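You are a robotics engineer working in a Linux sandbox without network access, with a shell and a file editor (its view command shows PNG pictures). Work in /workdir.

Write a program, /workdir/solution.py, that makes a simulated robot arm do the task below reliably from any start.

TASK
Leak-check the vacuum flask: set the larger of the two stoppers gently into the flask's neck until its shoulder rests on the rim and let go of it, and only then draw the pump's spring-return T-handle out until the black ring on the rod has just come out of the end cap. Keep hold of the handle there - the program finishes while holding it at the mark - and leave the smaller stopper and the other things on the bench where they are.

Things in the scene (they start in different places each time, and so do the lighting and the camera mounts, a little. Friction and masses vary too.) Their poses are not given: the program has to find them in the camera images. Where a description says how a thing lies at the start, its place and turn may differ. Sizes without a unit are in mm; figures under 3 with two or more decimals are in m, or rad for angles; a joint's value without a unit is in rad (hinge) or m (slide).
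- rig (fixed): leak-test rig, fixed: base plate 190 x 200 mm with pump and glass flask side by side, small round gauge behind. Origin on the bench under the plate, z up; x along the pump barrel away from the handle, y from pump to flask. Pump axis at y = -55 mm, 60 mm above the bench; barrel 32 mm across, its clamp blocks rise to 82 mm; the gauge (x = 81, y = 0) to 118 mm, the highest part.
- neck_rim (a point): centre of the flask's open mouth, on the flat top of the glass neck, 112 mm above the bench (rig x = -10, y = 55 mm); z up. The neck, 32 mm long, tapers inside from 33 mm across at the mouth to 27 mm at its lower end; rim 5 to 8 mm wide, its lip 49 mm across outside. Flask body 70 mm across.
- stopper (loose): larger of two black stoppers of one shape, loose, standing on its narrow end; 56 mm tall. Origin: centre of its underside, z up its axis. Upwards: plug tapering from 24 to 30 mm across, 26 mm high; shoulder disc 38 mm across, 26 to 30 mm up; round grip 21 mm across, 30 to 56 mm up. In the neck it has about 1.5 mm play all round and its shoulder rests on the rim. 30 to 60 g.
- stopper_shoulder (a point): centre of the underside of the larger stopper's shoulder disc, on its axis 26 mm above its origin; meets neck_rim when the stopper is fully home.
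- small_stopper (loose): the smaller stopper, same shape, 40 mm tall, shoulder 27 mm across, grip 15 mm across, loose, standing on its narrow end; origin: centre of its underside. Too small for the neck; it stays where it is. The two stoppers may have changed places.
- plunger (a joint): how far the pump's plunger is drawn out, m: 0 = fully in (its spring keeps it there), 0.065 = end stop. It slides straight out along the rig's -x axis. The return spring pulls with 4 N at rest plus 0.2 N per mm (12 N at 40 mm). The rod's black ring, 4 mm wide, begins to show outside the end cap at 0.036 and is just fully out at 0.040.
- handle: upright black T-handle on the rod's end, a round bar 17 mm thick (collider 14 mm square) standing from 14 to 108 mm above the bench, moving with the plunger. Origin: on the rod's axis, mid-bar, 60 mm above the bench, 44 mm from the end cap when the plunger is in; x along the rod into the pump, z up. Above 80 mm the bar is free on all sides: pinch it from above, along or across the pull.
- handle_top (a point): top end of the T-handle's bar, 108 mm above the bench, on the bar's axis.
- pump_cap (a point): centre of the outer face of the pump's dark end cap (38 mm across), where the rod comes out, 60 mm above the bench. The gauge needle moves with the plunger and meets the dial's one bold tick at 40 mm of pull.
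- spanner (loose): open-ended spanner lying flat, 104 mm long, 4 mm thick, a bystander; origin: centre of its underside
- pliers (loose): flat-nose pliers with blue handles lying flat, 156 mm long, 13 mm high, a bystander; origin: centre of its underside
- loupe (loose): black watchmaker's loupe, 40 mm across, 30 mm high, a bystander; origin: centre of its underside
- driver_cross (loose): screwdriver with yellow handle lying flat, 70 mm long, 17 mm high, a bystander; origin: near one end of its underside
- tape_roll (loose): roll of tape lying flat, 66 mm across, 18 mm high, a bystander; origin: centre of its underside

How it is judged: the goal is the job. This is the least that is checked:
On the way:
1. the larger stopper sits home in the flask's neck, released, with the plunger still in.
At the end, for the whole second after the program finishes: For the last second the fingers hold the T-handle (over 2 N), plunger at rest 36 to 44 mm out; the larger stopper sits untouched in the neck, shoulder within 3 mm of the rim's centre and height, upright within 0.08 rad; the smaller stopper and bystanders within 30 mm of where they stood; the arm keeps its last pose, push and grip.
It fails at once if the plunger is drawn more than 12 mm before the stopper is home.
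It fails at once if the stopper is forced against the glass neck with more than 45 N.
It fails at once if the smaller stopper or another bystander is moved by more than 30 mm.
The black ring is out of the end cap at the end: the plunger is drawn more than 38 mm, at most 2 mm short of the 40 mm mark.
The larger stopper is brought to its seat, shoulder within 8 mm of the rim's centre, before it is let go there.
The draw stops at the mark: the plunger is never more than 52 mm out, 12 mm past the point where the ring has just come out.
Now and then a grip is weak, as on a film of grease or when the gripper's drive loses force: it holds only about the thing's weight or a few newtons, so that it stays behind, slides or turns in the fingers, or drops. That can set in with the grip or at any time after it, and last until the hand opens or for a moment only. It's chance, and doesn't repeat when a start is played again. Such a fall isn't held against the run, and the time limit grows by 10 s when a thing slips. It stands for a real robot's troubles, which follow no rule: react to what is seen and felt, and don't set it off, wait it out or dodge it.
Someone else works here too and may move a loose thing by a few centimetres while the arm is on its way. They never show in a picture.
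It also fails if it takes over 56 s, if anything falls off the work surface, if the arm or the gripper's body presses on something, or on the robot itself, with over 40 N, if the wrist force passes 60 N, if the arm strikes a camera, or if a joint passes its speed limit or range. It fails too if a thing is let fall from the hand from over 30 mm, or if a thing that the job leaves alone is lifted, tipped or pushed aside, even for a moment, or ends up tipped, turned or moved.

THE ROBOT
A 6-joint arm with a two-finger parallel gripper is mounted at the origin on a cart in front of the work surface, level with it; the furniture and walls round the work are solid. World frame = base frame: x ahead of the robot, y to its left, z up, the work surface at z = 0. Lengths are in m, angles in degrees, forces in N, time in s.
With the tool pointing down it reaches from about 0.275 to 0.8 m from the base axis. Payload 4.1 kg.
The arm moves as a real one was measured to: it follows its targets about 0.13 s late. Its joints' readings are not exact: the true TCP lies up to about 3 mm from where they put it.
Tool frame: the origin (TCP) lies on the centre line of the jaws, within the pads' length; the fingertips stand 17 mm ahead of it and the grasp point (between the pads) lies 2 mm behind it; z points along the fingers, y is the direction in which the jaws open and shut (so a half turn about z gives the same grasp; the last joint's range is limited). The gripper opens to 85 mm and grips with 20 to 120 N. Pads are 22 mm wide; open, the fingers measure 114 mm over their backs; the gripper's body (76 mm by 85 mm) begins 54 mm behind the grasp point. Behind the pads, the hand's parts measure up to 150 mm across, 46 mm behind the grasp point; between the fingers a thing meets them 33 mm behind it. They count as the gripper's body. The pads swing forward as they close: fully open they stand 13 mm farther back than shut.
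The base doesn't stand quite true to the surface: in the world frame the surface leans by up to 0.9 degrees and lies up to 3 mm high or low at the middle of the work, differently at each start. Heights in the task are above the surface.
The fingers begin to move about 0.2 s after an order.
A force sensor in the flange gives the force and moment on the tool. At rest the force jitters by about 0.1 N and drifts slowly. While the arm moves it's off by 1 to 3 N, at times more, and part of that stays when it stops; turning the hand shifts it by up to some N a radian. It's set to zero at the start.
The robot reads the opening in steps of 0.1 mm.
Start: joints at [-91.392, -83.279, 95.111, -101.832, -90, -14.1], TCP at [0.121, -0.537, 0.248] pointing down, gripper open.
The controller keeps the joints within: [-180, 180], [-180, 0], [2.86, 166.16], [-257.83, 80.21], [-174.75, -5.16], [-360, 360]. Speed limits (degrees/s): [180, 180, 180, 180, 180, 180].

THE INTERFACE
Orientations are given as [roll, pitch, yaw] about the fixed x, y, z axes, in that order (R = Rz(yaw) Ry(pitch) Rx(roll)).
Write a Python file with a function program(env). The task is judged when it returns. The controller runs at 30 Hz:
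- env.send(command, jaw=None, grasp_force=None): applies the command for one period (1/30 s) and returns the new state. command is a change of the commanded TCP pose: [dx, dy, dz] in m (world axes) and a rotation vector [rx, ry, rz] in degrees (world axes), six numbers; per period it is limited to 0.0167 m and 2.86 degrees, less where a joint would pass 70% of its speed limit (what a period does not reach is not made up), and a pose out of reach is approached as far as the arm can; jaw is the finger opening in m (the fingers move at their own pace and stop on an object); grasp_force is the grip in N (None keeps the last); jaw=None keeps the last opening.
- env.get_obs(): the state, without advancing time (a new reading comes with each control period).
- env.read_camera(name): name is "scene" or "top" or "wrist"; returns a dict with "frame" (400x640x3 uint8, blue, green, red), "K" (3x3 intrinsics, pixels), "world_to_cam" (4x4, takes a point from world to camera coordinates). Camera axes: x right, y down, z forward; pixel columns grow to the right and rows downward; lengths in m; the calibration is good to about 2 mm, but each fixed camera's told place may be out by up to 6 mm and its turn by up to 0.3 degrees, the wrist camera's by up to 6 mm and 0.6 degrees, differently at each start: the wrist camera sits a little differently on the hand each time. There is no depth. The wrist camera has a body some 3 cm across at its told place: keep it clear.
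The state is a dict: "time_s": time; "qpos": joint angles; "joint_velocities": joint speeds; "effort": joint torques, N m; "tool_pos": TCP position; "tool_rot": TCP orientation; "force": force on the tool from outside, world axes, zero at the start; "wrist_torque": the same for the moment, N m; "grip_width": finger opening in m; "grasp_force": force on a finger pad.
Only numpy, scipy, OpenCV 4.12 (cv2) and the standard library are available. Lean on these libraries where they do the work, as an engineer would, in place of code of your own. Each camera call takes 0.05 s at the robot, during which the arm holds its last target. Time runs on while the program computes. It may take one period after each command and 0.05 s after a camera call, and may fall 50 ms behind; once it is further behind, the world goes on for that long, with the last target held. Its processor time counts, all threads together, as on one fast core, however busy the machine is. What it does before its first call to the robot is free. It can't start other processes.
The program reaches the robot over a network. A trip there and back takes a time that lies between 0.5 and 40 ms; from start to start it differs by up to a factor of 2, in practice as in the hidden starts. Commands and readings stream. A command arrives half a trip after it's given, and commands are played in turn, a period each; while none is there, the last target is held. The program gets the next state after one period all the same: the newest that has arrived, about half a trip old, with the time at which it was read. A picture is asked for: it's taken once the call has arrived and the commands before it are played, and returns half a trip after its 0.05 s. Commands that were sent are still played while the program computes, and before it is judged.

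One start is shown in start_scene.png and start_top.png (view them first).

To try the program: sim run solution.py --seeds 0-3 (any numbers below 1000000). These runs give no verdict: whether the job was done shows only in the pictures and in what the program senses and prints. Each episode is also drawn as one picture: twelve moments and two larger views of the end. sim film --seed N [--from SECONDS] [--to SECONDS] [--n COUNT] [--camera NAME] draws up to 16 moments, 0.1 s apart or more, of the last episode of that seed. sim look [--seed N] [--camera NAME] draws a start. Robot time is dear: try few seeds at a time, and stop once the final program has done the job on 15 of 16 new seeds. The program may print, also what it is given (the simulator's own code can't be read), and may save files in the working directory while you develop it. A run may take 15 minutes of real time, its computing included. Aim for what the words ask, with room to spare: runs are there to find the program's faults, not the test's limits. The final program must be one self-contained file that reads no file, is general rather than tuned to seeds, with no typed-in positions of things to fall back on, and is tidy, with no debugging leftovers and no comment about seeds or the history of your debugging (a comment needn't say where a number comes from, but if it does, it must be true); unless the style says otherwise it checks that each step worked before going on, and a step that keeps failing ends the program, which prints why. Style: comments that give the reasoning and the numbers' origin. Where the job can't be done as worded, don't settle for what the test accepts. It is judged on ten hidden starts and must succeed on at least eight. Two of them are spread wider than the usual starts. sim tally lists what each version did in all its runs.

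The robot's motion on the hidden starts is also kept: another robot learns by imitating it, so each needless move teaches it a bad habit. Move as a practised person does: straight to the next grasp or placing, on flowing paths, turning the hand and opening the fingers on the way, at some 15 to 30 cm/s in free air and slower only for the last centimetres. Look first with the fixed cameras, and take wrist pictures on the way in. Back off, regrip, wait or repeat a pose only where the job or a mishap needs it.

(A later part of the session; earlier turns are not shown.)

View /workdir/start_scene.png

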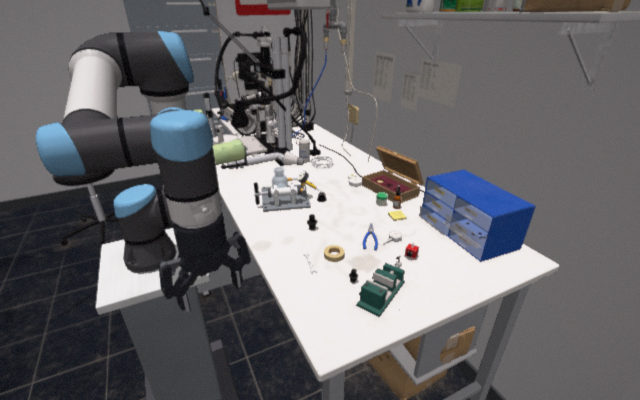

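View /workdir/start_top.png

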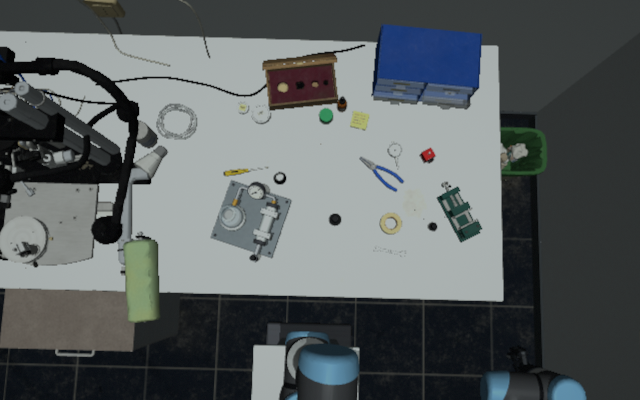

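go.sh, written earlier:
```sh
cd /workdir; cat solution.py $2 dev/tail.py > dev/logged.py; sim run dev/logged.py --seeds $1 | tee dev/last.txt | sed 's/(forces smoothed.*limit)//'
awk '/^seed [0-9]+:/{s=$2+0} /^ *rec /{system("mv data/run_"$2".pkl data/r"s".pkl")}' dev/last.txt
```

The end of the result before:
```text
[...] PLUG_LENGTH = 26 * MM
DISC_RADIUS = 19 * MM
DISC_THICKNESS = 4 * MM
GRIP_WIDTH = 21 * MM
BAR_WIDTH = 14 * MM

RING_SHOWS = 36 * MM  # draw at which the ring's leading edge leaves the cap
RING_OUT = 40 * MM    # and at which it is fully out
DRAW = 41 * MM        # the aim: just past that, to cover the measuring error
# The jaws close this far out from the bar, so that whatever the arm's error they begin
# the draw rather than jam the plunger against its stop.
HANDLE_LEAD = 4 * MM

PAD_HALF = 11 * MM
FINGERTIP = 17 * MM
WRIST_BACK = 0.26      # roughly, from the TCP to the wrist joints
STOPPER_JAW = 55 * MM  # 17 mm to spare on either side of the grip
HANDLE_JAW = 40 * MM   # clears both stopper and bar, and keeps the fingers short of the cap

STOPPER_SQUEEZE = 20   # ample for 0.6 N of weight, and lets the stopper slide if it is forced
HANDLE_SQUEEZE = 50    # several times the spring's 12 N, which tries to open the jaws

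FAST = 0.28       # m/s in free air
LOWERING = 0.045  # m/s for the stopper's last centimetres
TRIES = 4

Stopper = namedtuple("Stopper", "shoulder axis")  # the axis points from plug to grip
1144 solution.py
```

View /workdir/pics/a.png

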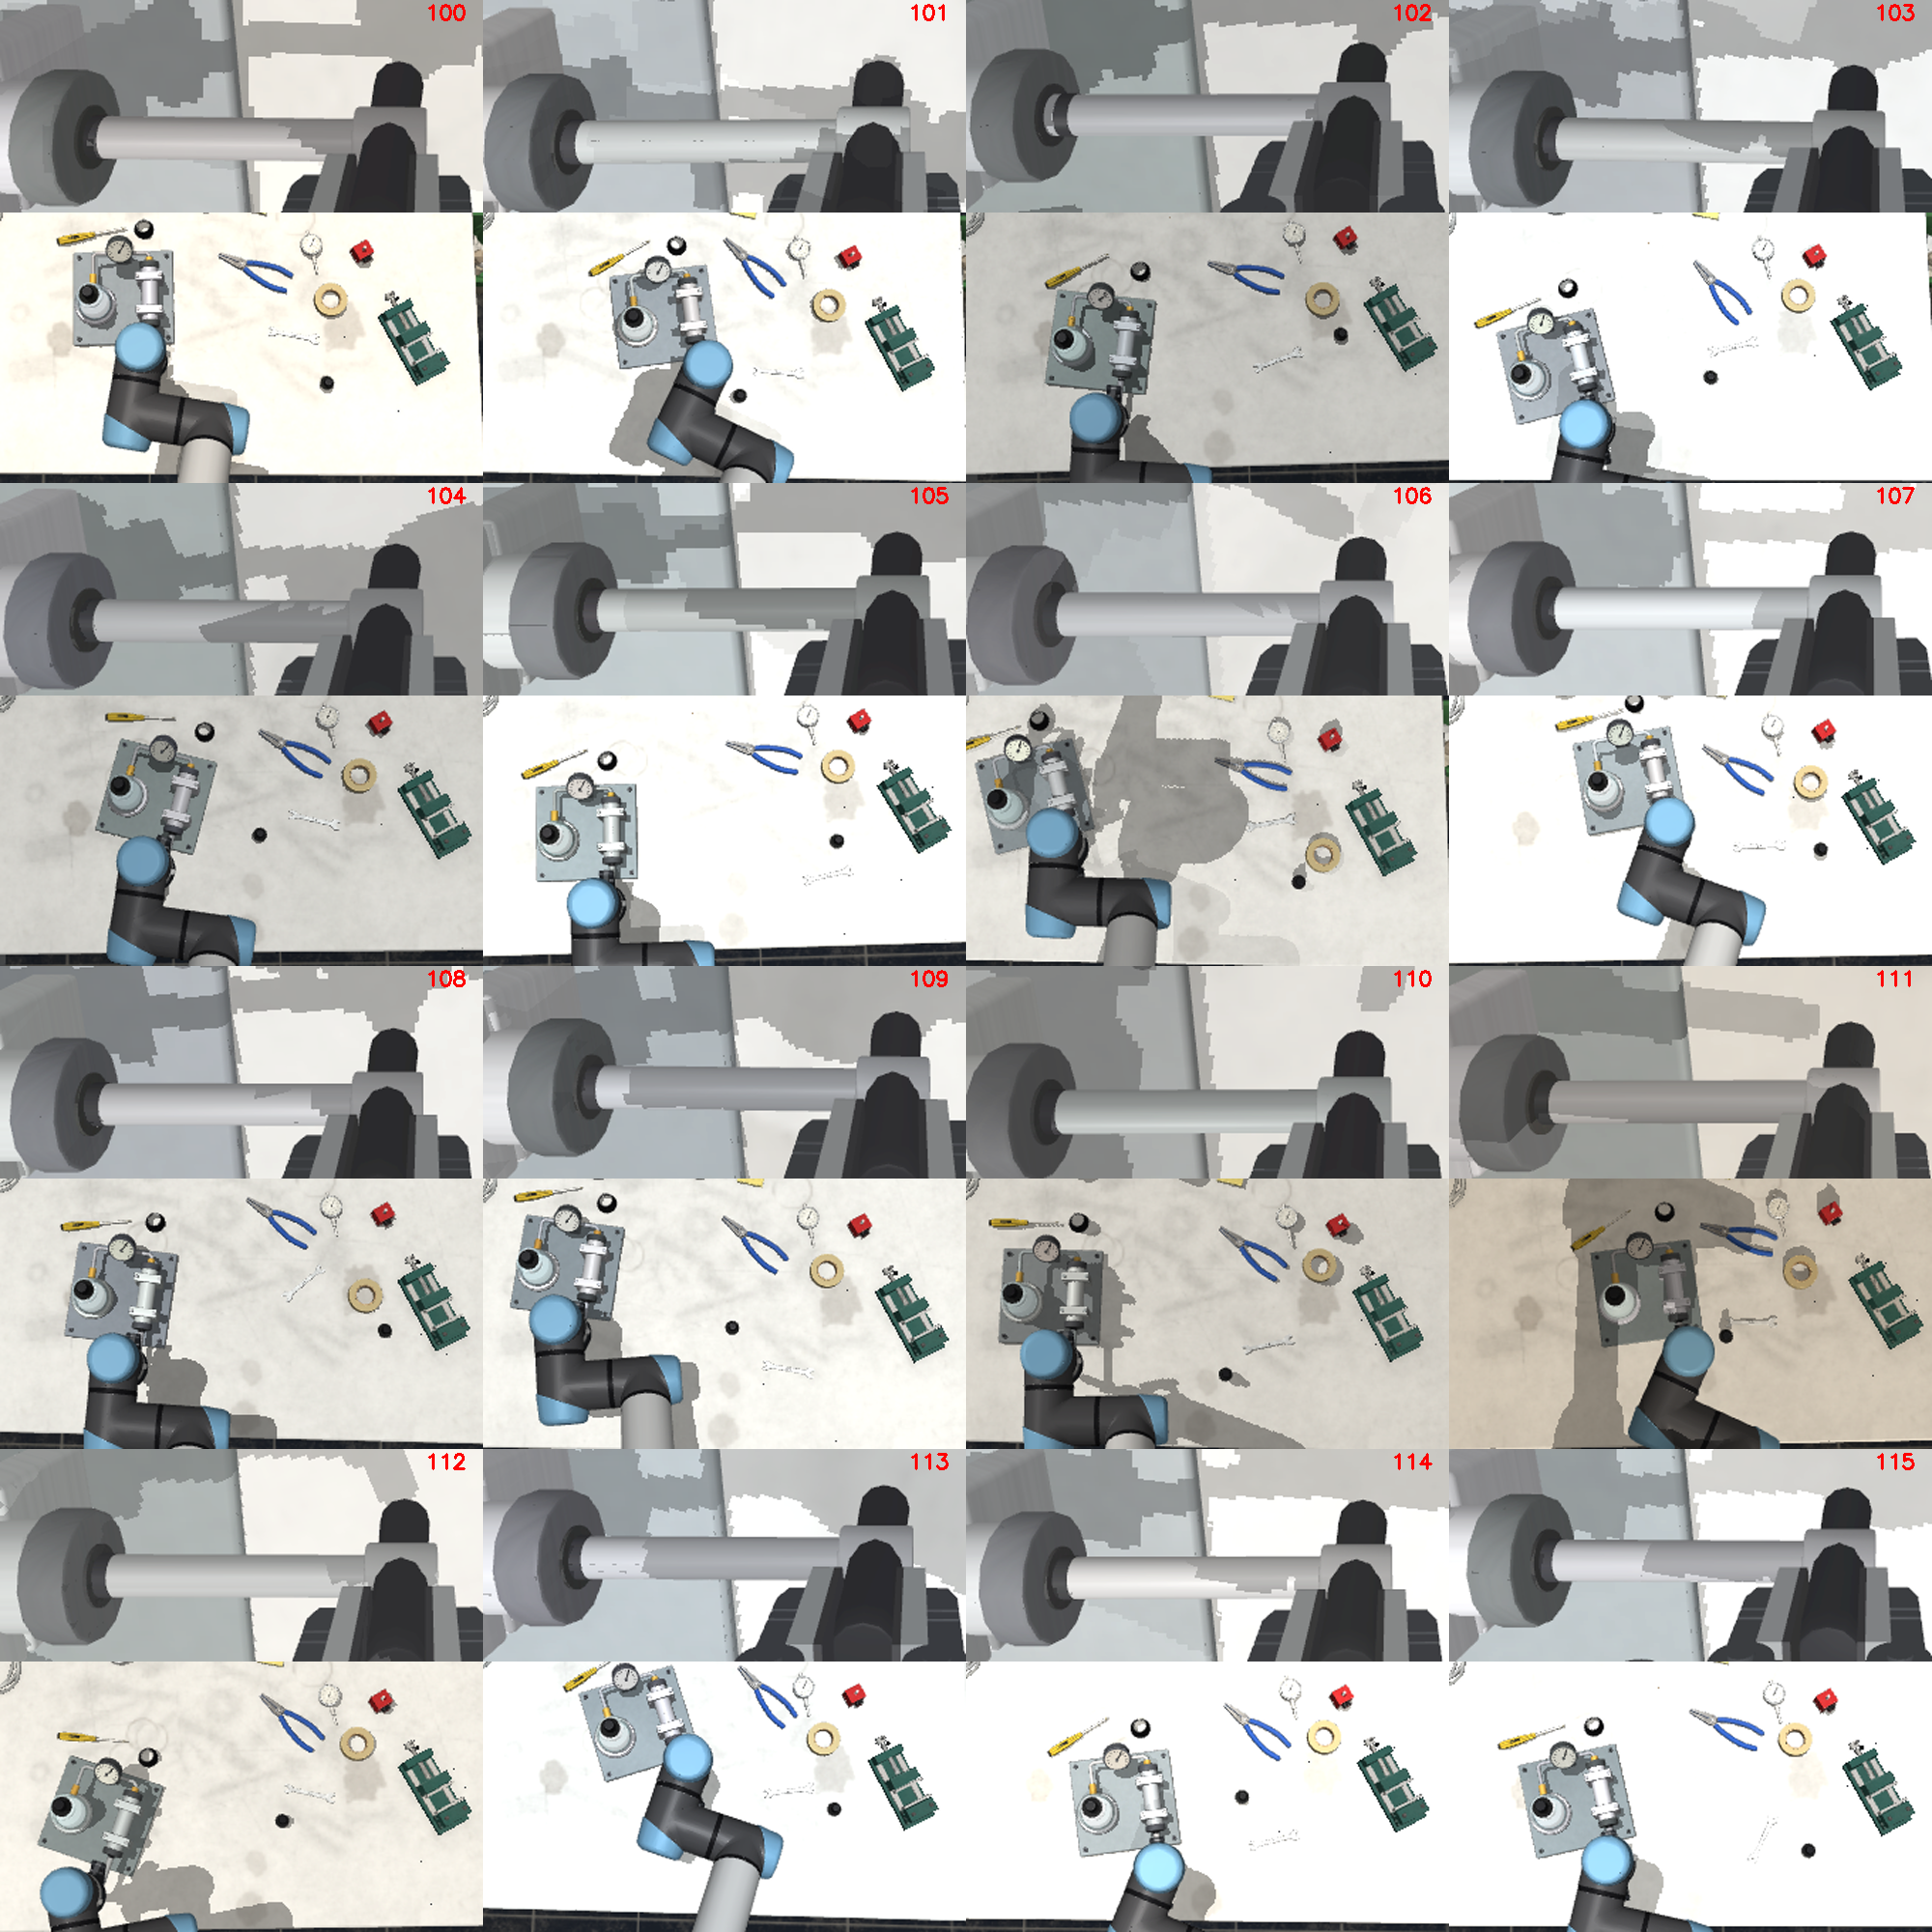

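```bash
cd /workdir; python3 - <<'E'
import cv2,ast,collections,re
im=cv2.imread('pics/film_54_102.png',0);print(im[950:956,52:80].mean(0).astype(int))
src=open('solution.py').read();t=ast.parse(src)
names=[n.name for n in ast.walk(t) if isinstance(n,ast.FunctionDef)]+[n.targets[0].id for n in t.body if isinstance(n,ast.Assign)]
print('duplicates',[k for k,v in collections.Counter(names).items() if v>1],'unused',[n for n in names if len(re.findall(r'\b'+n+r'\b',src))<2])
E
sim tally | tail -1
```

```text
[ 11  11  26  71  71  71  71  71 122  27  28  28  28  28  28  28  28  28
  28  98 135 135 135 135 135 135 135 135]
duplicates ['__init__', 'misfit'] unused ['program']
version 14, solution.py as it stands: 16 runs, on seeds 100-115; peak wrist force 19 N, highest fall 0 mm, largest shift of a thing to be left alone 0 mm
```

```bash
cd /workdir; cp solution.py dev/v14.py; cat > dev/t10.py <<'E'
from rp import *
rows=[]
def meas(S,v,tag):
    eye=apply(np.linalg.inv(S.rig),v.eye())-CAP;t=np.arctan2(eye[2],eye[1])+np.radians(np.linspace(-30,30,13))
    def prof(xs,r): return sample(v.grey,v.project(apply(S.rig,CAP+np.stack(np.broadcast_arrays(xs[None]*MM,r*np.cos(t)[:,None],r*np.sin(t)[:,None]),-1)))).mean(0)
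    def edge(xs,r):
        g=np.gradient(prof(xs,r));i=g[1:-1].argmax()+1;return xs[i]+vertex(*g[i-1:i+2])*(xs[1]-xs[0]),g[i]/(prof(xs,r)[:i].min()+10)
    rear,c1=edge(np.arange(7,19,.4),.019);ring,c2=edge(np.arange(0,-12,-.4),.006)
    hand=(HANDLE_TOP-apply(np.linalg.inv(S.rig),v.hand[:3,3]))[0]*1e3;r=S.read_draw(v)
    p=prof(ring+np.arange(-2,7,.5),.006)
    rows.append((rear-ring,'%s old %s hand %.1f rear %.1f c %.2f %.2f'%(tag,r and round(r*1e3,1),hand,rear,c1,c2),(100*(p[8:]-p[8:].min())/p[0]).astype(int)))
for seed in range(1,26):
    C,S,look=load(seed)
    if C[-1][3]['grip_width']>.016:continue
    idx=[i for i,c in enumerate(C) if c[2]=='wrist' and .018<c[3]['grip_width']<.022][-2:]
    for i in idx+[idx[-1]+1]:S.sight_rig(look(i))
    for i in (range(len(C)-8,len(C)) if seed==6 else [len(C)-1]):
        v=look(i);S.sight_rig(v,1);meas(S,v,seed)
for r in sorted(rows,key=lambda r:r[0]):print('%.2f'%r[0],*r[1:])
E
python3 dev/t10.py
```

```text
12.40 6 old 38.2 hand 38.0 rear 10.3 c 0.49 1.56 [0 1 3 3 3 4 3 3 4 3]
12.56 12 old 38.2 hand 38.6 rear 10.4 c 0.55 1.99 [0 3 4 4 3 4 4 4 4 5]
12.99 6 old 38.6 hand 38.5 rear 10.4 c 0.48 1.70 [0 1 4 3 5 5 5 5 4 5]
13.88 6 old 39.5 hand 39.4 rear 10.4 c 0.48 1.87 [2 0 0 2 4 4 4 4 5 5]
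14.07 9 old 39.8 hand 39.5 rear 10.3 c 0.41 0.89 [0 0 0 0 1 2 2 3 3 4]
14.15 11 old 39.9 hand 39.4 rear 10.3 c 0.37 1.48 [0 0 0 0 2 3 6 8 7 8]
14.27 13 old 40.3 hand 40.2 rear 10.0 c 0.40 1.09 [2 1 0 0 3 5 7 8 9 9]
14.36 10 old 39.8 hand 39.7 rear 10.5 c 0.38 1.35 [ 3  1  0  0  3  8  9 12 13 13]
14.44 2 old 38.4 hand 39.0 rear 12.1 c 0.40 1.23 [ 1  0  0  0  3  5  8  9  9 10]
14.58 5 old 40.1 hand 39.7 rear 10.5 c 0.48 1.73 [8 6 2 0 2 6 7 6 5 5]
14.74 4 old 40.4 hand 40.3 rear 10.3 c 0.47 1.53 [6 4 2 0 0 3 7 6 6 7]
14.74 3 old 40.4 hand 40.4 rear 10.3 c 0.39 1.42 [ 6  4  3  0  2  6  9 10 11 11]
15.00 6 old 40.7 hand 40.5 rear 10.4 c 0.48 1.83 [5 4 3 0 0 0 4 4 4 4]
15.12 14 old 40.9 hand 40.6 rear 10.2 c 0.42 0.92 [ 5  2  2  0  0  0  3  6 11 14]
15.18 8 old 41.3 hand 40.8 rear 9.9 c 0.53 1.95 [6 5 3 2 0 0 3 6 6 5]
15.25 25 old 41.1 hand 40.7 rear 10.2 c 0.37 1.04 [ 3  3  2  0  0  1  2  5  8 12]
15.28 15 old 41.0 hand 40.8 rear 10.3 c 0.38 0.93 [6 5 4 2 0 0 1 3 3 2]
15.31 21 old 41.1 hand 40.8 rear 10.2 c 0.36 1.64 [10 10  7  4  0  0  1  3  4  5]
15.47 22 old 41.3 hand 40.7 rear 10.2 c 0.41 1.98 [7 7 6 4 1 0 2 6 7 8]
15.53 24 old 41.7 hand 41.0 rear 9.9 c 0.46 2.41 [7 5 2 1 0 0 0 1 2 2]
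15.55 18 old 41.1 hand 41.0 rear 10.5 c 0.40 0.82 [ 1  1  0  2  1  0  3  5 10 17]
15.58 23 old 41.4 hand 41.0 rear 10.1 c 0.44 1.13 [ 2  0  2  0  0  0  1  2  6 10]
15.58 20 old 41.3 hand 41.0 rear 10.3 c 0.39 1.25 [ 2  2  3  2  0  0  0  4  8 11]
15.64 19 old 41.7 hand 40.5 rear 10.1 c 0.42 1.44 [6 6 5 3 1 0 1 5 8 7]
15.71 7 old 41.2 hand 41.1 rear 10.5 c 0.46 1.65 [10 10  7  5  2  0  0  4  7  7]
15.85 17 old 41.8 hand 41.2 rear 10.0 c 0.44 1.53 [8 7 8 8 7 3 0 1 3 4]
15.94 6 old 41.6 hand 41.5 rear 10.3 c 0.50 1.69 [5 3 4 5 6 2 0 1 3 3]
16.34 1 old 42.2 hand 41.7 rear 10.2 c 0.33 1.28 [ 3  3  7 23 38 33 12  0  0  3]
16.86 6 old 42.6 hand 42.5 rear 10.3 c 0.49 1.65 [ 6  6  9 27 52 60 43 15  0  0]
17.82 6 old 43.5 hand 43.4 rear 10.4 c 0.48 1.72 [ 0  0  3 22 48 65 68 59 34  6]
18.81 6 old None hand 44.5 rear 10.3 c 0.50 1.60 [ 0  0  5 27 59 78 79 74 69 57]
```

```bash
cd /workdir; PYTHONPATH=dev python3 - <<'E'
from ed import *
between("    def read_draw(","        edges, clear = find_edges(view, pixels, unit(per_mm)",'''    def read_draw(self, view):
        """The plunger's draw from the ring's leading edge on the rod; None if it isn't seen."""
        eye = apply(np.linalg.inv(self.rig), view.eye()) - CAP
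        turn = np.arctan2(eye[2], eye[1]) + np.radians(np.linspace(-30, 30, 7))
        facing = np.c_[np.zeros(7), np.cos(turn), np.sin(turn)]
        inwards = np.array([1.0, 0.0, 0.0])
        # A shadow beside a screw can displace the rig by 2 mm, so measure from the cap itself:
        # from its rear edge, where dark cap meets bright barrel.
        step = 0.4 * MM
        offsets = np.arange(-12, 13) * step
        rear = CAP + CAP_RADIUS * facing + (CAP_LENGTH + offsets[:, None, None]) * inwards
        slope = np.gradient(sample(view.grey, view.project(apply(self.rig, rear))).mean(1))
        best = slope[1:-1].argmax() + 1
        cap = CAP + (offsets[best] + step * vertex(*slope[best - 1:best + 2])) * inwards
        ring = cap + ROD_RADIUS * facing + (RING_SHOWS - DRAW) * inwards
        pixels = view.project(apply(self.rig, ring))
        per_mm = view.project(apply(self.rig, ring - MM * inwards)) - pixels
''')
rep("step * vertex(*slope[best - 1:best + 2]))","step * np.clip(vertex(*slope[best - 1:best + 2]), -1, 1))")
rep("ROD_RADIUS = 6 * MM\n","ROD_RADIUS = 6 * MM\nCAP_RADIUS = 19 * MM\nCAP_LENGTH = 10.3 * MM  # from its face to where its rear edge appears in wrist pictures\n")
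rep("DRAW = 41 * MM        #","DRAW = 41.2 * MM      #")
rep("if abs(draw - DRAW) < DRAW - RING_OUT:","if RING_OUT + 0.3 * MM < draw < DRAW + MM:")
E
python3 dev/t10.py | cut -c1-22 | paste - - -; sim run solution.py --seeds 102,200-207 | sed 's/(forces smoothed.*limit)//' | grep -v 'printed\|drawn,'
```

```text
12.40 6 old None hand 	12.56 12 old 38.3 hand	12.99 6 old 38.7 hand 
13.88 6 old 39.6 hand 	14.07 9 old 39.8 hand 	14.15 11 old 39.9 hand
14.27 13 old 40.0 hand	14.36 10 old 40.0 hand	14.44 2 old 40.1 hand 
14.58 5 old 40.3 hand 	14.74 4 old 40.4 hand 	14.74 3 old 40.5 hand 
15.00 6 old 40.7 hand 	15.12 14 old 40.8 hand	15.18 8 old 40.9 hand 
15.25 25 old 41.0 hand	15.28 15 old 41.0 hand	15.31 21 old 41.0 hand
15.47 22 old 41.2 hand	15.53 24 old 41.3 hand	15.55 18 old 41.2 hand
15.58 23 old 41.3 hand	15.58 20 old 41.3 hand	15.64 19 old 41.5 hand
15.71 7 old 41.4 hand 	15.85 17 old 41.5 hand	15.94 6 old 41.7 hand 
16.34 1 old 42.1 hand 	16.86 6 old 42.6 hand 	17.82 6 old 43.6 hand 
18.81 6 old None hand 		
seed 102: ran (23.55 s, 0.12 s of it while the program computed)
  peaks : {'wrist_N': 15.15, 'joint_speed': 0.24}; upsets: ['stopper was moved 26 mm at 2.4 s']
    11.4 s: the black ring is not seen where the hand has drawn it
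    14.6 s: the black ring is not seen where the hand has drawn it
    17.7 s: the black ring is not seen where the hand has drawn it
    20.9 s: the black ring is not seen where the hand has drawn it
    stopped: the handle isn't held at the mark after 4 tries
seed 200: ran (15.44 s, 0.12 s of it while the program computed)
  peaks : {'wrist_N': 15.37, 'joint_speed': 0.24}
    4.1 s: the grip on the stopper is weak
    holding the handle at the mark: the ring shows 41.1 mm of draw
seed 201: ran (13.19 s, 0.11 s of it while the program computed)
  peaks : {'wrist_N': 13.92, 'joint_speed': 0.31}
    holding the handle at the mark: the ring shows 41.9 mm of draw
seed 202: ran (12.29 s, 0.12 s of it while the program computed)
  peaks : {'wrist_N': 12.94, 'joint_speed': 0.26}
    holding the handle at the mark: the ring shows 41.6 mm of draw
seed 203: ran (12.42 s, 0.11 s of it while the program computed)
  peaks : {'wrist_N': 14.85, 'joint_speed': 0.28}; upsets: ['stopper was moved 23 mm at 2.3 s']
    holding the handle at the mark: the ring shows 42.0 mm of draw
seed 204: ran (13.05 s, 0.09 s of it while the program computed)
  peaks : {'wrist_N': 13.73, 'joint_speed': 0.26}
    holding the handle at the mark: the ring shows 41.1 mm of draw
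seed 205: ran (12.92 s, 0.11 s of it while the program computed)
  peaks : {'wrist_N': 14.56, 'joint_speed': 0.25}; upsets: ['stopper was moved 21 mm at 2.1 s']
    holding the handle at the mark: the ring shows 41.5 mm of draw
seed 206: ran (13.42 s, 0.11 s of it while the program computed)
  peaks : {'wrist_N': 16.04, 'joint_speed': 0.37}; upsets: ['stopper was moved 22 mm at 2.6 s']
    holding the handle at the mark: the ring shows 41.3 mm of draw
seed 207: ran (13.04 s, 0.12 s of it while the program computed)
  peaks : {'wrist_N': 13.9, 'joint_speed': 0.28}; upsets: ['stopper was moved 16 mm at 1.9 s']
    holding the handle at the mark: the ring shows 41.2 mm of draw
9 run
```

```bash
cd /workdir; printf '\nTRIES=2\n' > dev/x_one.py; bash dev/go.sh 102 dev/x_one.py | grep -v fit_st; sed -i 's/in range(1,26)/in [*range(1,26),102]/' dev/t10.py; python3 dev/t10.py | grep ' 102'; cat > dev/t11.py <<'E'
from rp import *
C,S,look=load(102)
idx=[i for i,c in enumerate(C) if c[2]=='wrist' and .018<c[3]['grip_width']<.022][-2:]
for i in idx+[idx[-1]+1]:S.sight_rig(look(i))
v=look(len(C)-1);im=(255*(v.frame/140.).clip(0,1)**.6).astype('u1')
for col in ((0,255,0),(0,0,255)):
    for p in v.project(apply(S.rig,np.array([MARKS[0],CAP]))):cv2.circle(im,tuple(p.round().astype(int)),0,col)
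    S.sight_rig(v,1)
cv2.imwrite('pics/a.png',cv2.resize(im[110:320,:300],None,fx=4,fy=4,interpolation=cv2.INTER_CUBIC))
E
python3 dev/t11.py
```

View /workdir/pics/a.png

```text
seed 102: ran (17.88 s, 0.17 s of it while the program computed)
  peaks : {'wrist_N': 14.37, 'joint_speed': 0.24}; upsets: ['stopper was moved 26 mm at 2.4 s']
  printed:
      4.40 close (29ms) 20.0 grip 23.0
      5.97 sight_rig (6ms) True n=3 neck[543.4 192.4 110.9] handle[431.5  96.5 107.2] tilt[ 0.2 -0.1]
      6.63 sight_rig (7ms) True n=3 neck[544.  192.3 111.4] handle[432.2  96.4 107.4] tilt[ 0.2 -0.2]
      8.50 lower_until_touch (104ms) -5.31
      9.12 sight_rig (6ms) True n=3 neck[544.1 192.2 111.8] handle[432.4  96.2 107.7] tilt[ 0.2 -0.3]
      10.72 close (27ms) 12.9 grip 54.3
      10.82 sight_rig (7ms) True n=1 neck[541.  190.4 110.8] handle[429.3  94.3 106.9] tilt[ 0.2 -0.2]
      12.01 sight_rig (7ms) True n=1 neck[539.9 191.4 110.1] handle[428.1  95.5 105.9] tilt[ 0.1 -0.3]
      12.01 read_draw (0ms) 43.26 tcp-draw [39.9 -1.5  4.7]
    12.0 s: the black ring is not seen where the hand has drawn it
      13.91 close (24ms) 12.9 grip 54.0
      14.01 sight_rig (12ms) True n=1 neck[540.5 190.8 110.8] handle[428.8  94.8 106.8] tilt[ 0.2 -0.2]
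      15.18 sight_rig (13ms) True n=1 neck[540.  191.3 110.1] handle[428.2  95.3 105.9] tilt[ 0.1 -0.3]
      15.18 read_draw (0ms) 43.85 tcp-draw [40.5 -1.6  4.6]
    15.2 s: the black ring is not seen where the hand has drawn it
    stopped: the handle isn't held at the mark after 2 tries
    rec f45c9d
seed 102 drawn, picture: /workdir/pics/film_72_102.png
1 run
18.07 102 old 43.8 hand 40.4 rear 13.4 c 0.35 0.82 [ 0  2  6 17 32 42 44 37 23  7]
```

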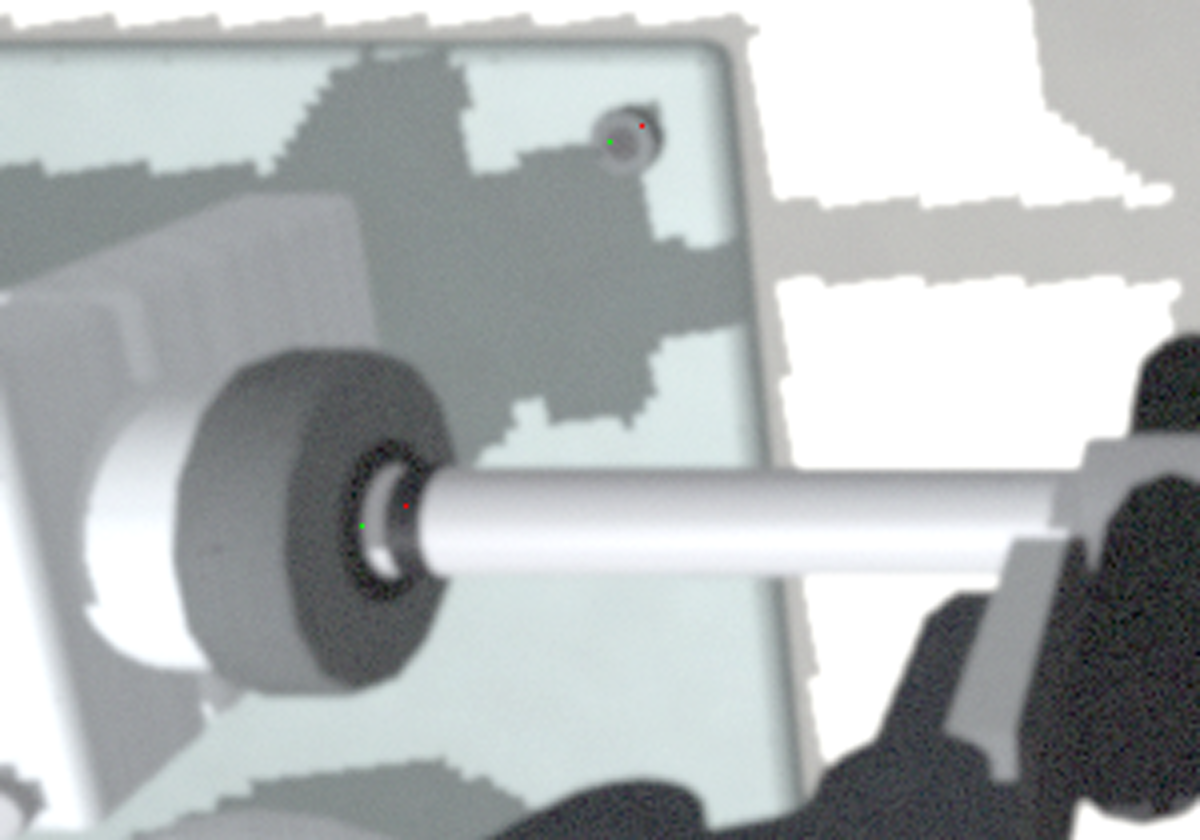

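```bash
cd /workdir; PYTHONPATH=dev python3 - <<'E'
from ed import *
between("    def read_draw(","        edges, clear = find_edges(view, pixels, unit(per_mm)",'''    def pump_arc(self, view, radius, depth):
        """Pixels of seven points on the near side of a circle round the rod, `depth` in from the cap's face."""
        eye = apply(np.linalg.inv(self.rig), view.eye()) - CAP
        turn = np.arctan2(eye[2], eye[1]) + np.radians(np.linspace(-30, 30, 7))
        arc = np.c_[np.full(7, depth), radius * np.cos(turn), radius * np.sin(turn)]
        return view.project(apply(self.rig, CAP + arc))

    def sight_cap(self, view):
        """Correct the rig along the rod by the cap's rear edge, where dark cap meets bright barrel.

        From the handle only one screw is in view, and a shadow can displace that by 3 mm.
        """
        step = 0.4 * MM
        offsets = np.arange(-14, 15) * step
        arcs = np.array([self.pump_arc(view, CAP_RADIUS, CAP_LENGTH + offset) for offset in offsets])
        slope = np.gradient(sample(view.grey, arcs).mean(1))
        best = slope.argmax()
        if not 0 < best < len(offsets) - 1:
            raise Mishap("the pump's end cap is not seen")
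        offset = offsets[best] + step * vertex(*slope[best - 1:best + 2])
        self.rig = self.rig @ rigid(np.zeros(3), [offset, 0, 0])

    def read_draw(self, view):
        """The plunger's draw from the ring's leading edge on the rod; None if it isn't seen."""
        pixels = self.pump_arc(view, ROD_RADIUS, RING_SHOWS - DRAW)
        per_mm = self.pump_arc(view, ROD_RADIUS, RING_SHOWS - DRAW - MM) - pixels
''')
rep("def sight_rig(self, view, needed=2):","def sight_rig(self, view):");rep("2.5 * MM, needed) if","2.5 * MM, 2) if")
between("        # A view of a single mark","        # The first search covers","")
rep("self.survey.sight_rig(self.survey.look(), needed=1)  # only the screw beside the cap is in view","self.survey.sight_cap(self.survey.look())")
rep("self.survey.sight_rig(view, needed=1)","self.survey.sight_cap(view)")
E
cat > dev/t12.py <<'E'
from rp import *
for seed in [*range(1,26),102]:
    C,S,look=load(seed)
    if C[-1][3]['grip_width']>.016:continue
    idx=[i for i,c in enumerate(C) if c[2]=='wrist' and .018<c[3]['grip_width']<.022][-2:]
    for i in idx+[idx[-1]+1]:S.sight_rig(look(i))
    out=[]
    for i in (idx[-1]+2,len(C)-(4 if seed==6 else 1)):
        v=look(i);r=S.rig.copy();S.sight_cap(v);out.append((np.linalg.inv(r)@S.rig)[0,3]*1e3)
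    d=S.read_draw(v);print(seed,'cap shifts',np.array(out),'ring',d and round(d*1e3,1),'hand %.1f'%((HANDLE_TOP-apply(np.linalg.inv(S.rig),v.hand[:3,3]))[0]*1e3))
E
python3 dev/t12.py
```

```text
1 cap shifts [-1.86  0.  ] ring 42.0 hand 41.0
2 cap shifts [-2.54 -0.12] ring None hand 40.1
3 cap shifts [-1.96  0.  ] ring 40.5 hand 40.0
4 cap shifts [-1.33  0.01] ring 40.3 hand 39.9
5 cap shifts [-1.19 -0.  ] ring 40.2 hand 39.5
6 cap shifts [-0.66 -0.74] ring 41.5 hand 41.0
7 cap shifts [-2.67  0.01] ring 41.2 hand 40.4
8 cap shifts [-1.65 -0.  ] ring 40.8 hand 39.8
9 cap shifts [-2.35  0.01] ring 39.7 hand 38.7
10 cap shifts [-1.67 -0.  ] ring 39.9 hand 39.3
11 cap shifts [-2.91 -0.01] ring 39.7 hand 38.4
12 cap shifts [-3.26 -0.01] ring 38.4 hand 37.7
13 cap shifts [-1.72 -0.01] ring 39.9 hand 39.4
14 cap shifts [-0.84 -0.71] ring 40.8 hand 40.3
15 cap shifts [-1.48 -0.95] ring 40.7 hand 39.3
17 cap shifts [-1.54 -0.92] ring 41.3 hand 40.3
18 cap shifts [-1.53 -0.88] ring 41.0 hand 40.1
19 cap shifts [-1.7  -1.38] ring 41.4 hand 39.2
20 cap shifts [-0.25 -0.62] ring 41.2 hand 40.8
21 cap shifts [-1.24 -0.89] ring 40.9 hand 40.2
22 cap shifts [-0.78 -0.9 ] ring 41.1 hand 40.2
23 cap shifts [-1.21 -0.84] ring 41.1 hand 40.3
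24 cap shifts [-1.26 -0.91] ring 41.2 hand 40.1
25 cap shifts [-0.36 -0.63] ring 40.9 hand 40.4
102 cap shifts [-0.92 -0.84] ring 43.5 hand 42.7
```

```bash
cd /workdir; cat > dev/t13.py <<'E'
from rp import *
for seed in [2,11,12,19,7,102]:
    C,S,look=load(seed)
    idx=[i for i,c in enumerate(C) if c[2]=='wrist' and .018<c[3]['grip_width']<.022][-2:]
    for i in idx+[idx[-1]+1]:S.sight_rig(look(i))
    v=look(len(C)-1);S.sight_cap(v)
    px=S.pump_arc(v,.006,-.0052);pm=S.pump_arc(v,.006,-.0062)-px;e,c=find_edges(v,px,unit(pm),7)
    print(seed,c*1,41.2+((e-px)*pm).sum(1)/(pm**2).sum(1),sample(v.grey,px+4*pm).round())
E
python3 dev/t13.py
```

```text
2 [1 1 1 1 1 1 1] [39.9  40.24 40.46 40.88 41.29 42.04 42.2 ] [68. 59. 50. 41. 33. 24. 11.]
11 [1 1 1 1 1 1 1] [39.9  39.77 39.74 39.71 39.62 39.45 39.37] [114. 114. 101.  90.  83.  71.  64.]
12 [0 0 0 1 1 1 1] [40.61 39.51 41.74 38.28 38.35 38.55 38.73] [139. 133. 122. 114. 103.  88.  70.]
19 [1 1 1 1 1 1 1] [41.46 41.36 41.5  41.36 40.97 40.77 40.64] [ 95.  99. 108. 111. 109. 103.  97.]
7 [1 1 1 1 1 1 1] [41.2  41.19 41.24 41.2  41.14 41.19 41.13] [107. 109. 103. 103.  96.  88.  78.]
102 [1 1 1 1 1 1 1] [43.59 43.55 43.52 43.44 43.38 43.36 43.33] [129. 133. 129. 118. 107.  98.  89.]
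```

```bash
cd /workdir; PYTHONPATH=dev python3 - <<'E'
from ed import *
between("        if len(draws) < 4 or","\n\n\n# ---------------------------------------------------------------- motion",'''        if len(draws) < 3:
            return None
        # The edge curves outwards towards the rod's sides, so points that miss its middle read long.
        draw = np.percentile(draws, 35)
        return draw if np.sum(np.abs(draws - draw) < MM) >= 3 else None''')
E
python3 dev/t12.py | grep -c None; sim run solution.py --seeds 102,2,300-307 | sed 's/(forces smoothed.*limit)//' | grep -v 'printed\|drawn,'
```

```text
0
seed 102: ran (12.76 s, 0.11 s of it while the program computed)
  peaks : {'wrist_N': 16.65, 'joint_speed': 0.24}; upsets: ['stopper was moved 26 mm at 2.4 s']
    holding the handle at the mark: the ring shows 41.1 mm of draw
seed 2: ran (12.67 s, 0.12 s of it while the program computed)
  peaks : {'wrist_N': 13.79, 'joint_speed': 0.28}; upsets: ['stopper was moved 19 mm at 2.7 s']
    holding the handle at the mark: the ring shows 41.1 mm of draw
seed 300: ran (11.79 s, 0.11 s of it while the program computed)
  peaks : {'wrist_N': 15.73, 'joint_speed': 0.27}; upsets: ['stopper was moved 15 mm at 2.0 s']
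    holding the handle at the mark: the ring shows 41.3 mm of draw
seed 301: ran (12.56 s, 0.11 s of it while the program computed)
  peaks : {'wrist_N': 15.23, 'joint_speed': 0.2}; upsets: ['stopper was moved 23 mm at 1.9 s']
    holding the handle at the mark: the ring shows 40.9 mm of draw
seed 302: ran (12.6 s, 0.12 s of it while the program computed)
  peaks : {'wrist_N': 15.74, 'joint_speed': 0.27}; upsets: ['stopper was moved 35 mm at 1.5 s']
    holding the handle at the mark: the ring shows 41.2 mm of draw
seed 303: ran (12.71 s, 0.12 s of it while the program computed)
  peaks : {'wrist_N': 14.11, 'joint_speed': 0.26}
    holding the handle at the mark: the ring shows 41.2 mm of draw
seed 304: ran (12.57 s, 0.12 s of it while the program computed)
  peaks : {'wrist_N': 12.83, 'joint_speed': 0.24}
    holding the handle at the mark: the ring shows 41.0 mm of draw
seed 305: ran (12.51 s, 0.12 s of it while the program computed)
  peaks : {'wrist_N': 17.62, 'joint_speed': 0.22}; upsets: ['stopper was moved 32 mm at 2.1 s']
    holding the handle at the mark: the ring shows 41.2 mm of draw
seed 306: ran (12.76 s, 0.11 s of it while the program computed)
  peaks : {'wrist_N': 18.6, 'joint_speed': 0.25}; upsets: ['stopper was moved 31 mm at 1.5 s']
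    holding the handle at the mark: the ring shows 41.3 mm of draw
seed 307: ran (12.87 s, 0.11 s of it while the program computed)
  peaks : {'wrist_N': 14.31, 'joint_speed': 0.21}
    holding the handle at the mark: the ring shows 41.1 mm of draw
10 run
```

```bash
cd /workdir; sim run solution.py --seeds 308-315 | sed 's/(forces smoothed.*limit)//' | grep -v 'printed\|drawn,'; python3 - <<'E'
import cv2,glob,os,numpy as np
T=[]
for s in [*range(300,316),2,102]:
    im=cv2.imread(max(glob.glob(f'pics/film_*_{s}.png'),key=os.path.getmtime))
    w=cv2.resize((255*(im[900:1005,0:160]/255.)**.55).astype('u1'),(320,210),interpolation=cv2.INTER_CUBIC)
    T.append(cv2.putText(np.vstack([w,im[820:1010,750:1070]]),str(s),(260,20),0,.7,(0,0,255),2))
cv2.imwrite('pics/a.png',np.vstack([np.hstack(T[i:i+6]) for i in range(0,18,6)]))
E
sim tally | tail -4; grep -n -i 'seed\|todo\|open(\|pickle\|needed=' solution.py
```

View /workdir/pics/a.png

```text
seed 308: ran (12.37 s, 0.11 s of it while the program computed)
  peaks : {'wrist_N': 15.37, 'joint_speed': 0.21}; upsets: ['stopper was moved 21 mm at 1.7 s']
    holding the handle at the mark: the ring shows 41.3 mm of draw
seed 309: ran (12.32 s, 0.11 s of it while the program computed)
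  peaks : {'wrist_N': 13.13, 'joint_speed': 0.23}
    holding the handle at the mark: the ring shows 41.2 mm of draw
seed 310: ran (12.61 s, 0.09 s of it while the program computed)
  peaks : {'wrist_N': 14.04, 'joint_speed': 0.22}
    holding the handle at the mark: the ring shows 41.2 mm of draw
seed 311: ran (13.07 s, 0.11 s of it while the program computed)
  peaks : {'wrist_N': 14.51, 'joint_speed': 0.2}
    holding the handle at the mark: the ring shows 41.0 mm of draw
seed 312: ran (12.37 s, 0.11 s of it while the program computed)
  peaks : {'wrist_N': 14.87, 'joint_speed': 0.3}; upsets: ['stopper was moved 31 mm at 2.5 s']
    holding the handle at the mark: the ring shows 40.8 mm of draw
seed 313: ran (12.91 s, 0.09 s of it while the program computed)
  peaks : {'wrist_N': 15.17, 'joint_speed': 0.25}; upsets: ['stopper was moved 16 mm at 1.7 s']
    holding the handle at the mark: the ring shows 41.1 mm of draw
seed 314: ran (12.22 s, 0.12 s of it while the program computed)
  peaks : {'wrist_N': 13.18, 'joint_speed': 0.21}; upsets: ['stopper was moved 18 mm at 1.9 s']
    holding the handle at the mark: the ring shows 41.5 mm of draw
seed 315: ran (12.68 s, 0.11 s of it while the program computed)
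  peaks : {'wrist_N': 15.81, 'joint_speed': 0.25}
    holding the handle at the mark: the ring shows 40.9 mm of draw
8 run
version 14, solution.py: 16 runs, on seeds 100-115; peak wrist force 19 N, highest fall 0 mm, largest shift of a thing to be left alone 0 mm
version 15, solution.py: 9 runs, on seeds 102,200-207; peak wrist force 16 N, highest fall 0 mm, largest shift of a thing to be left alone 0 mm
version 16, dev/logged.py: 1 runs, on seeds 102; peak wrist force 14 N, highest fall 0 mm, largest shift of a thing to be left alone 0 mm
version 17, solution.py as it stands: 18 runs, on seeds 2,102,300-315; peak wrist force 19 N, highest fall 0 mm, largest shift of a thing to be left alone 0 mm
```

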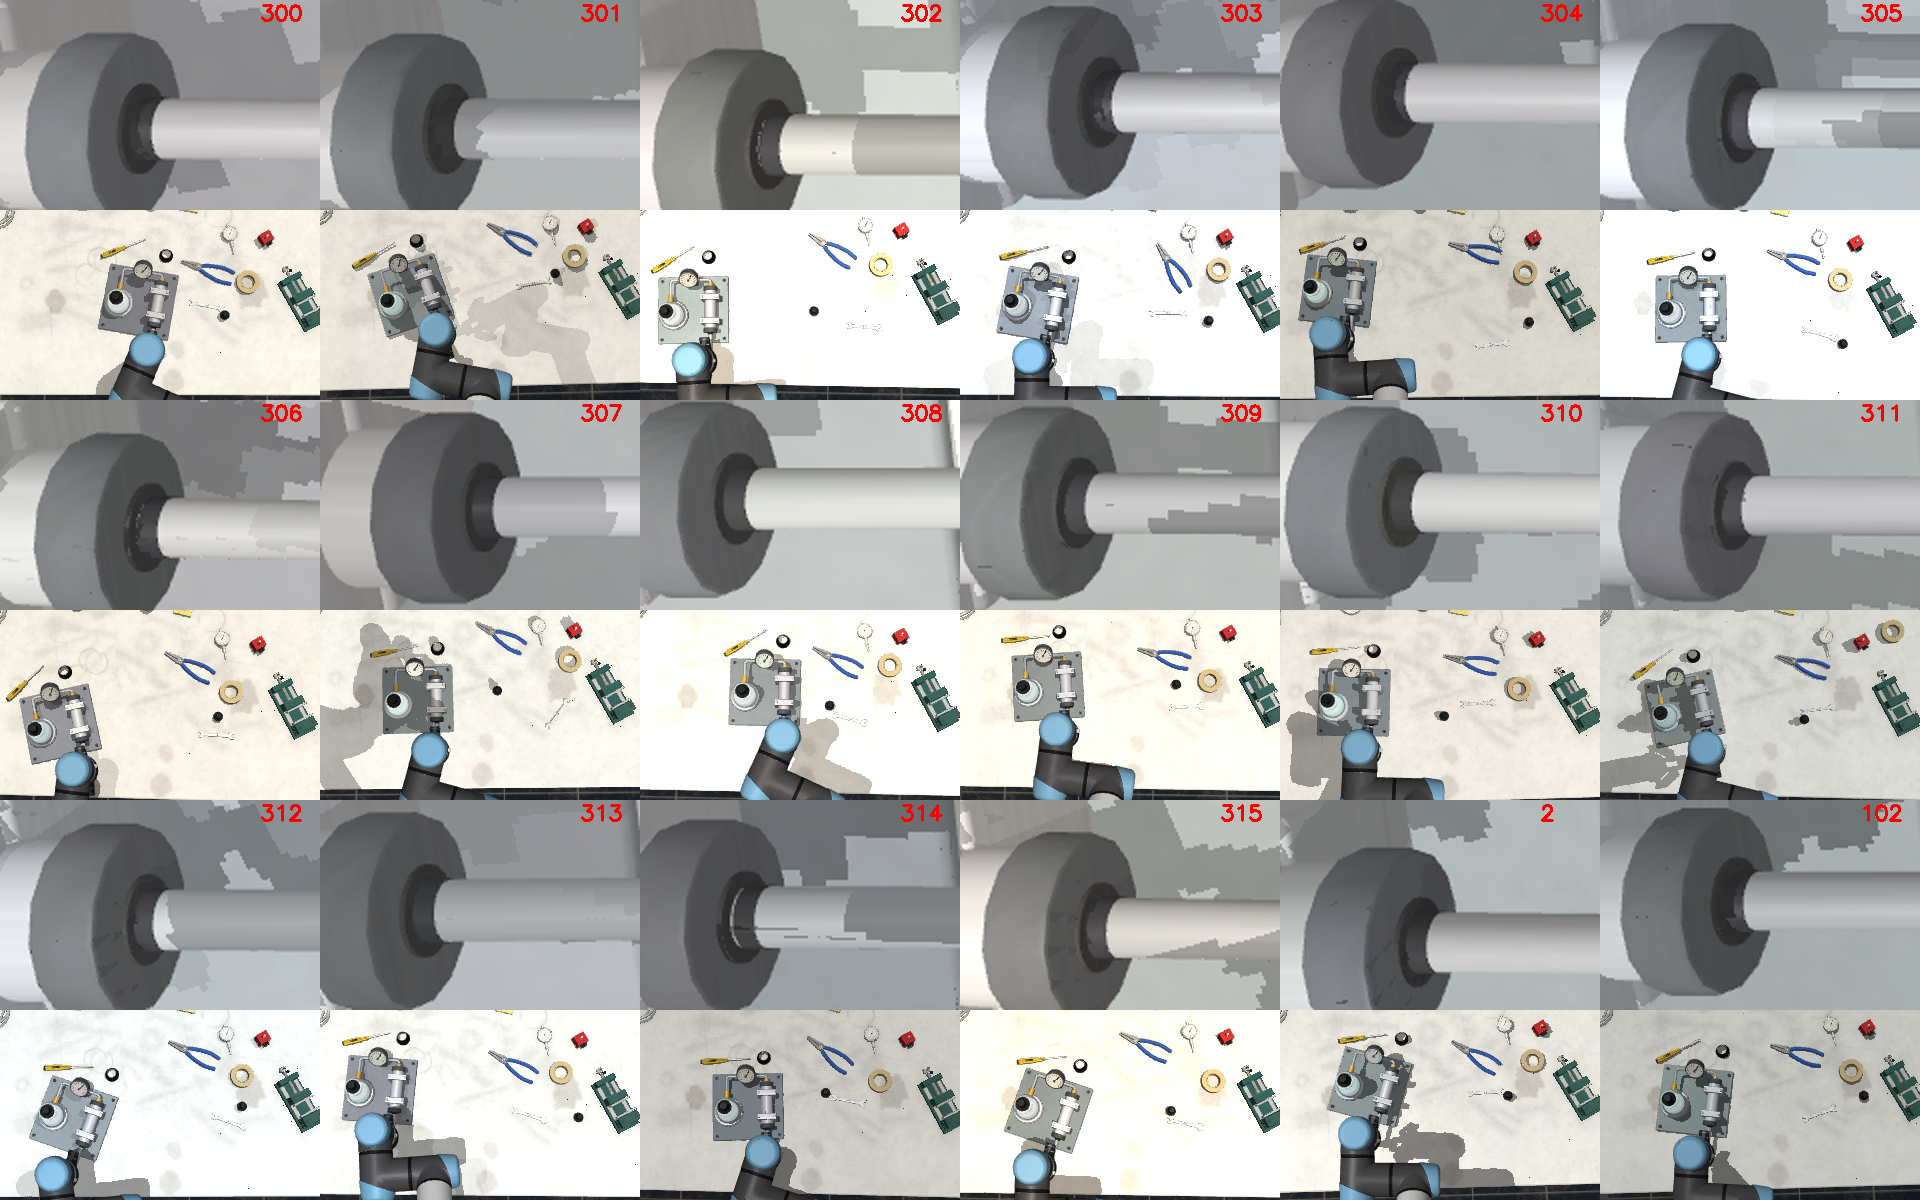

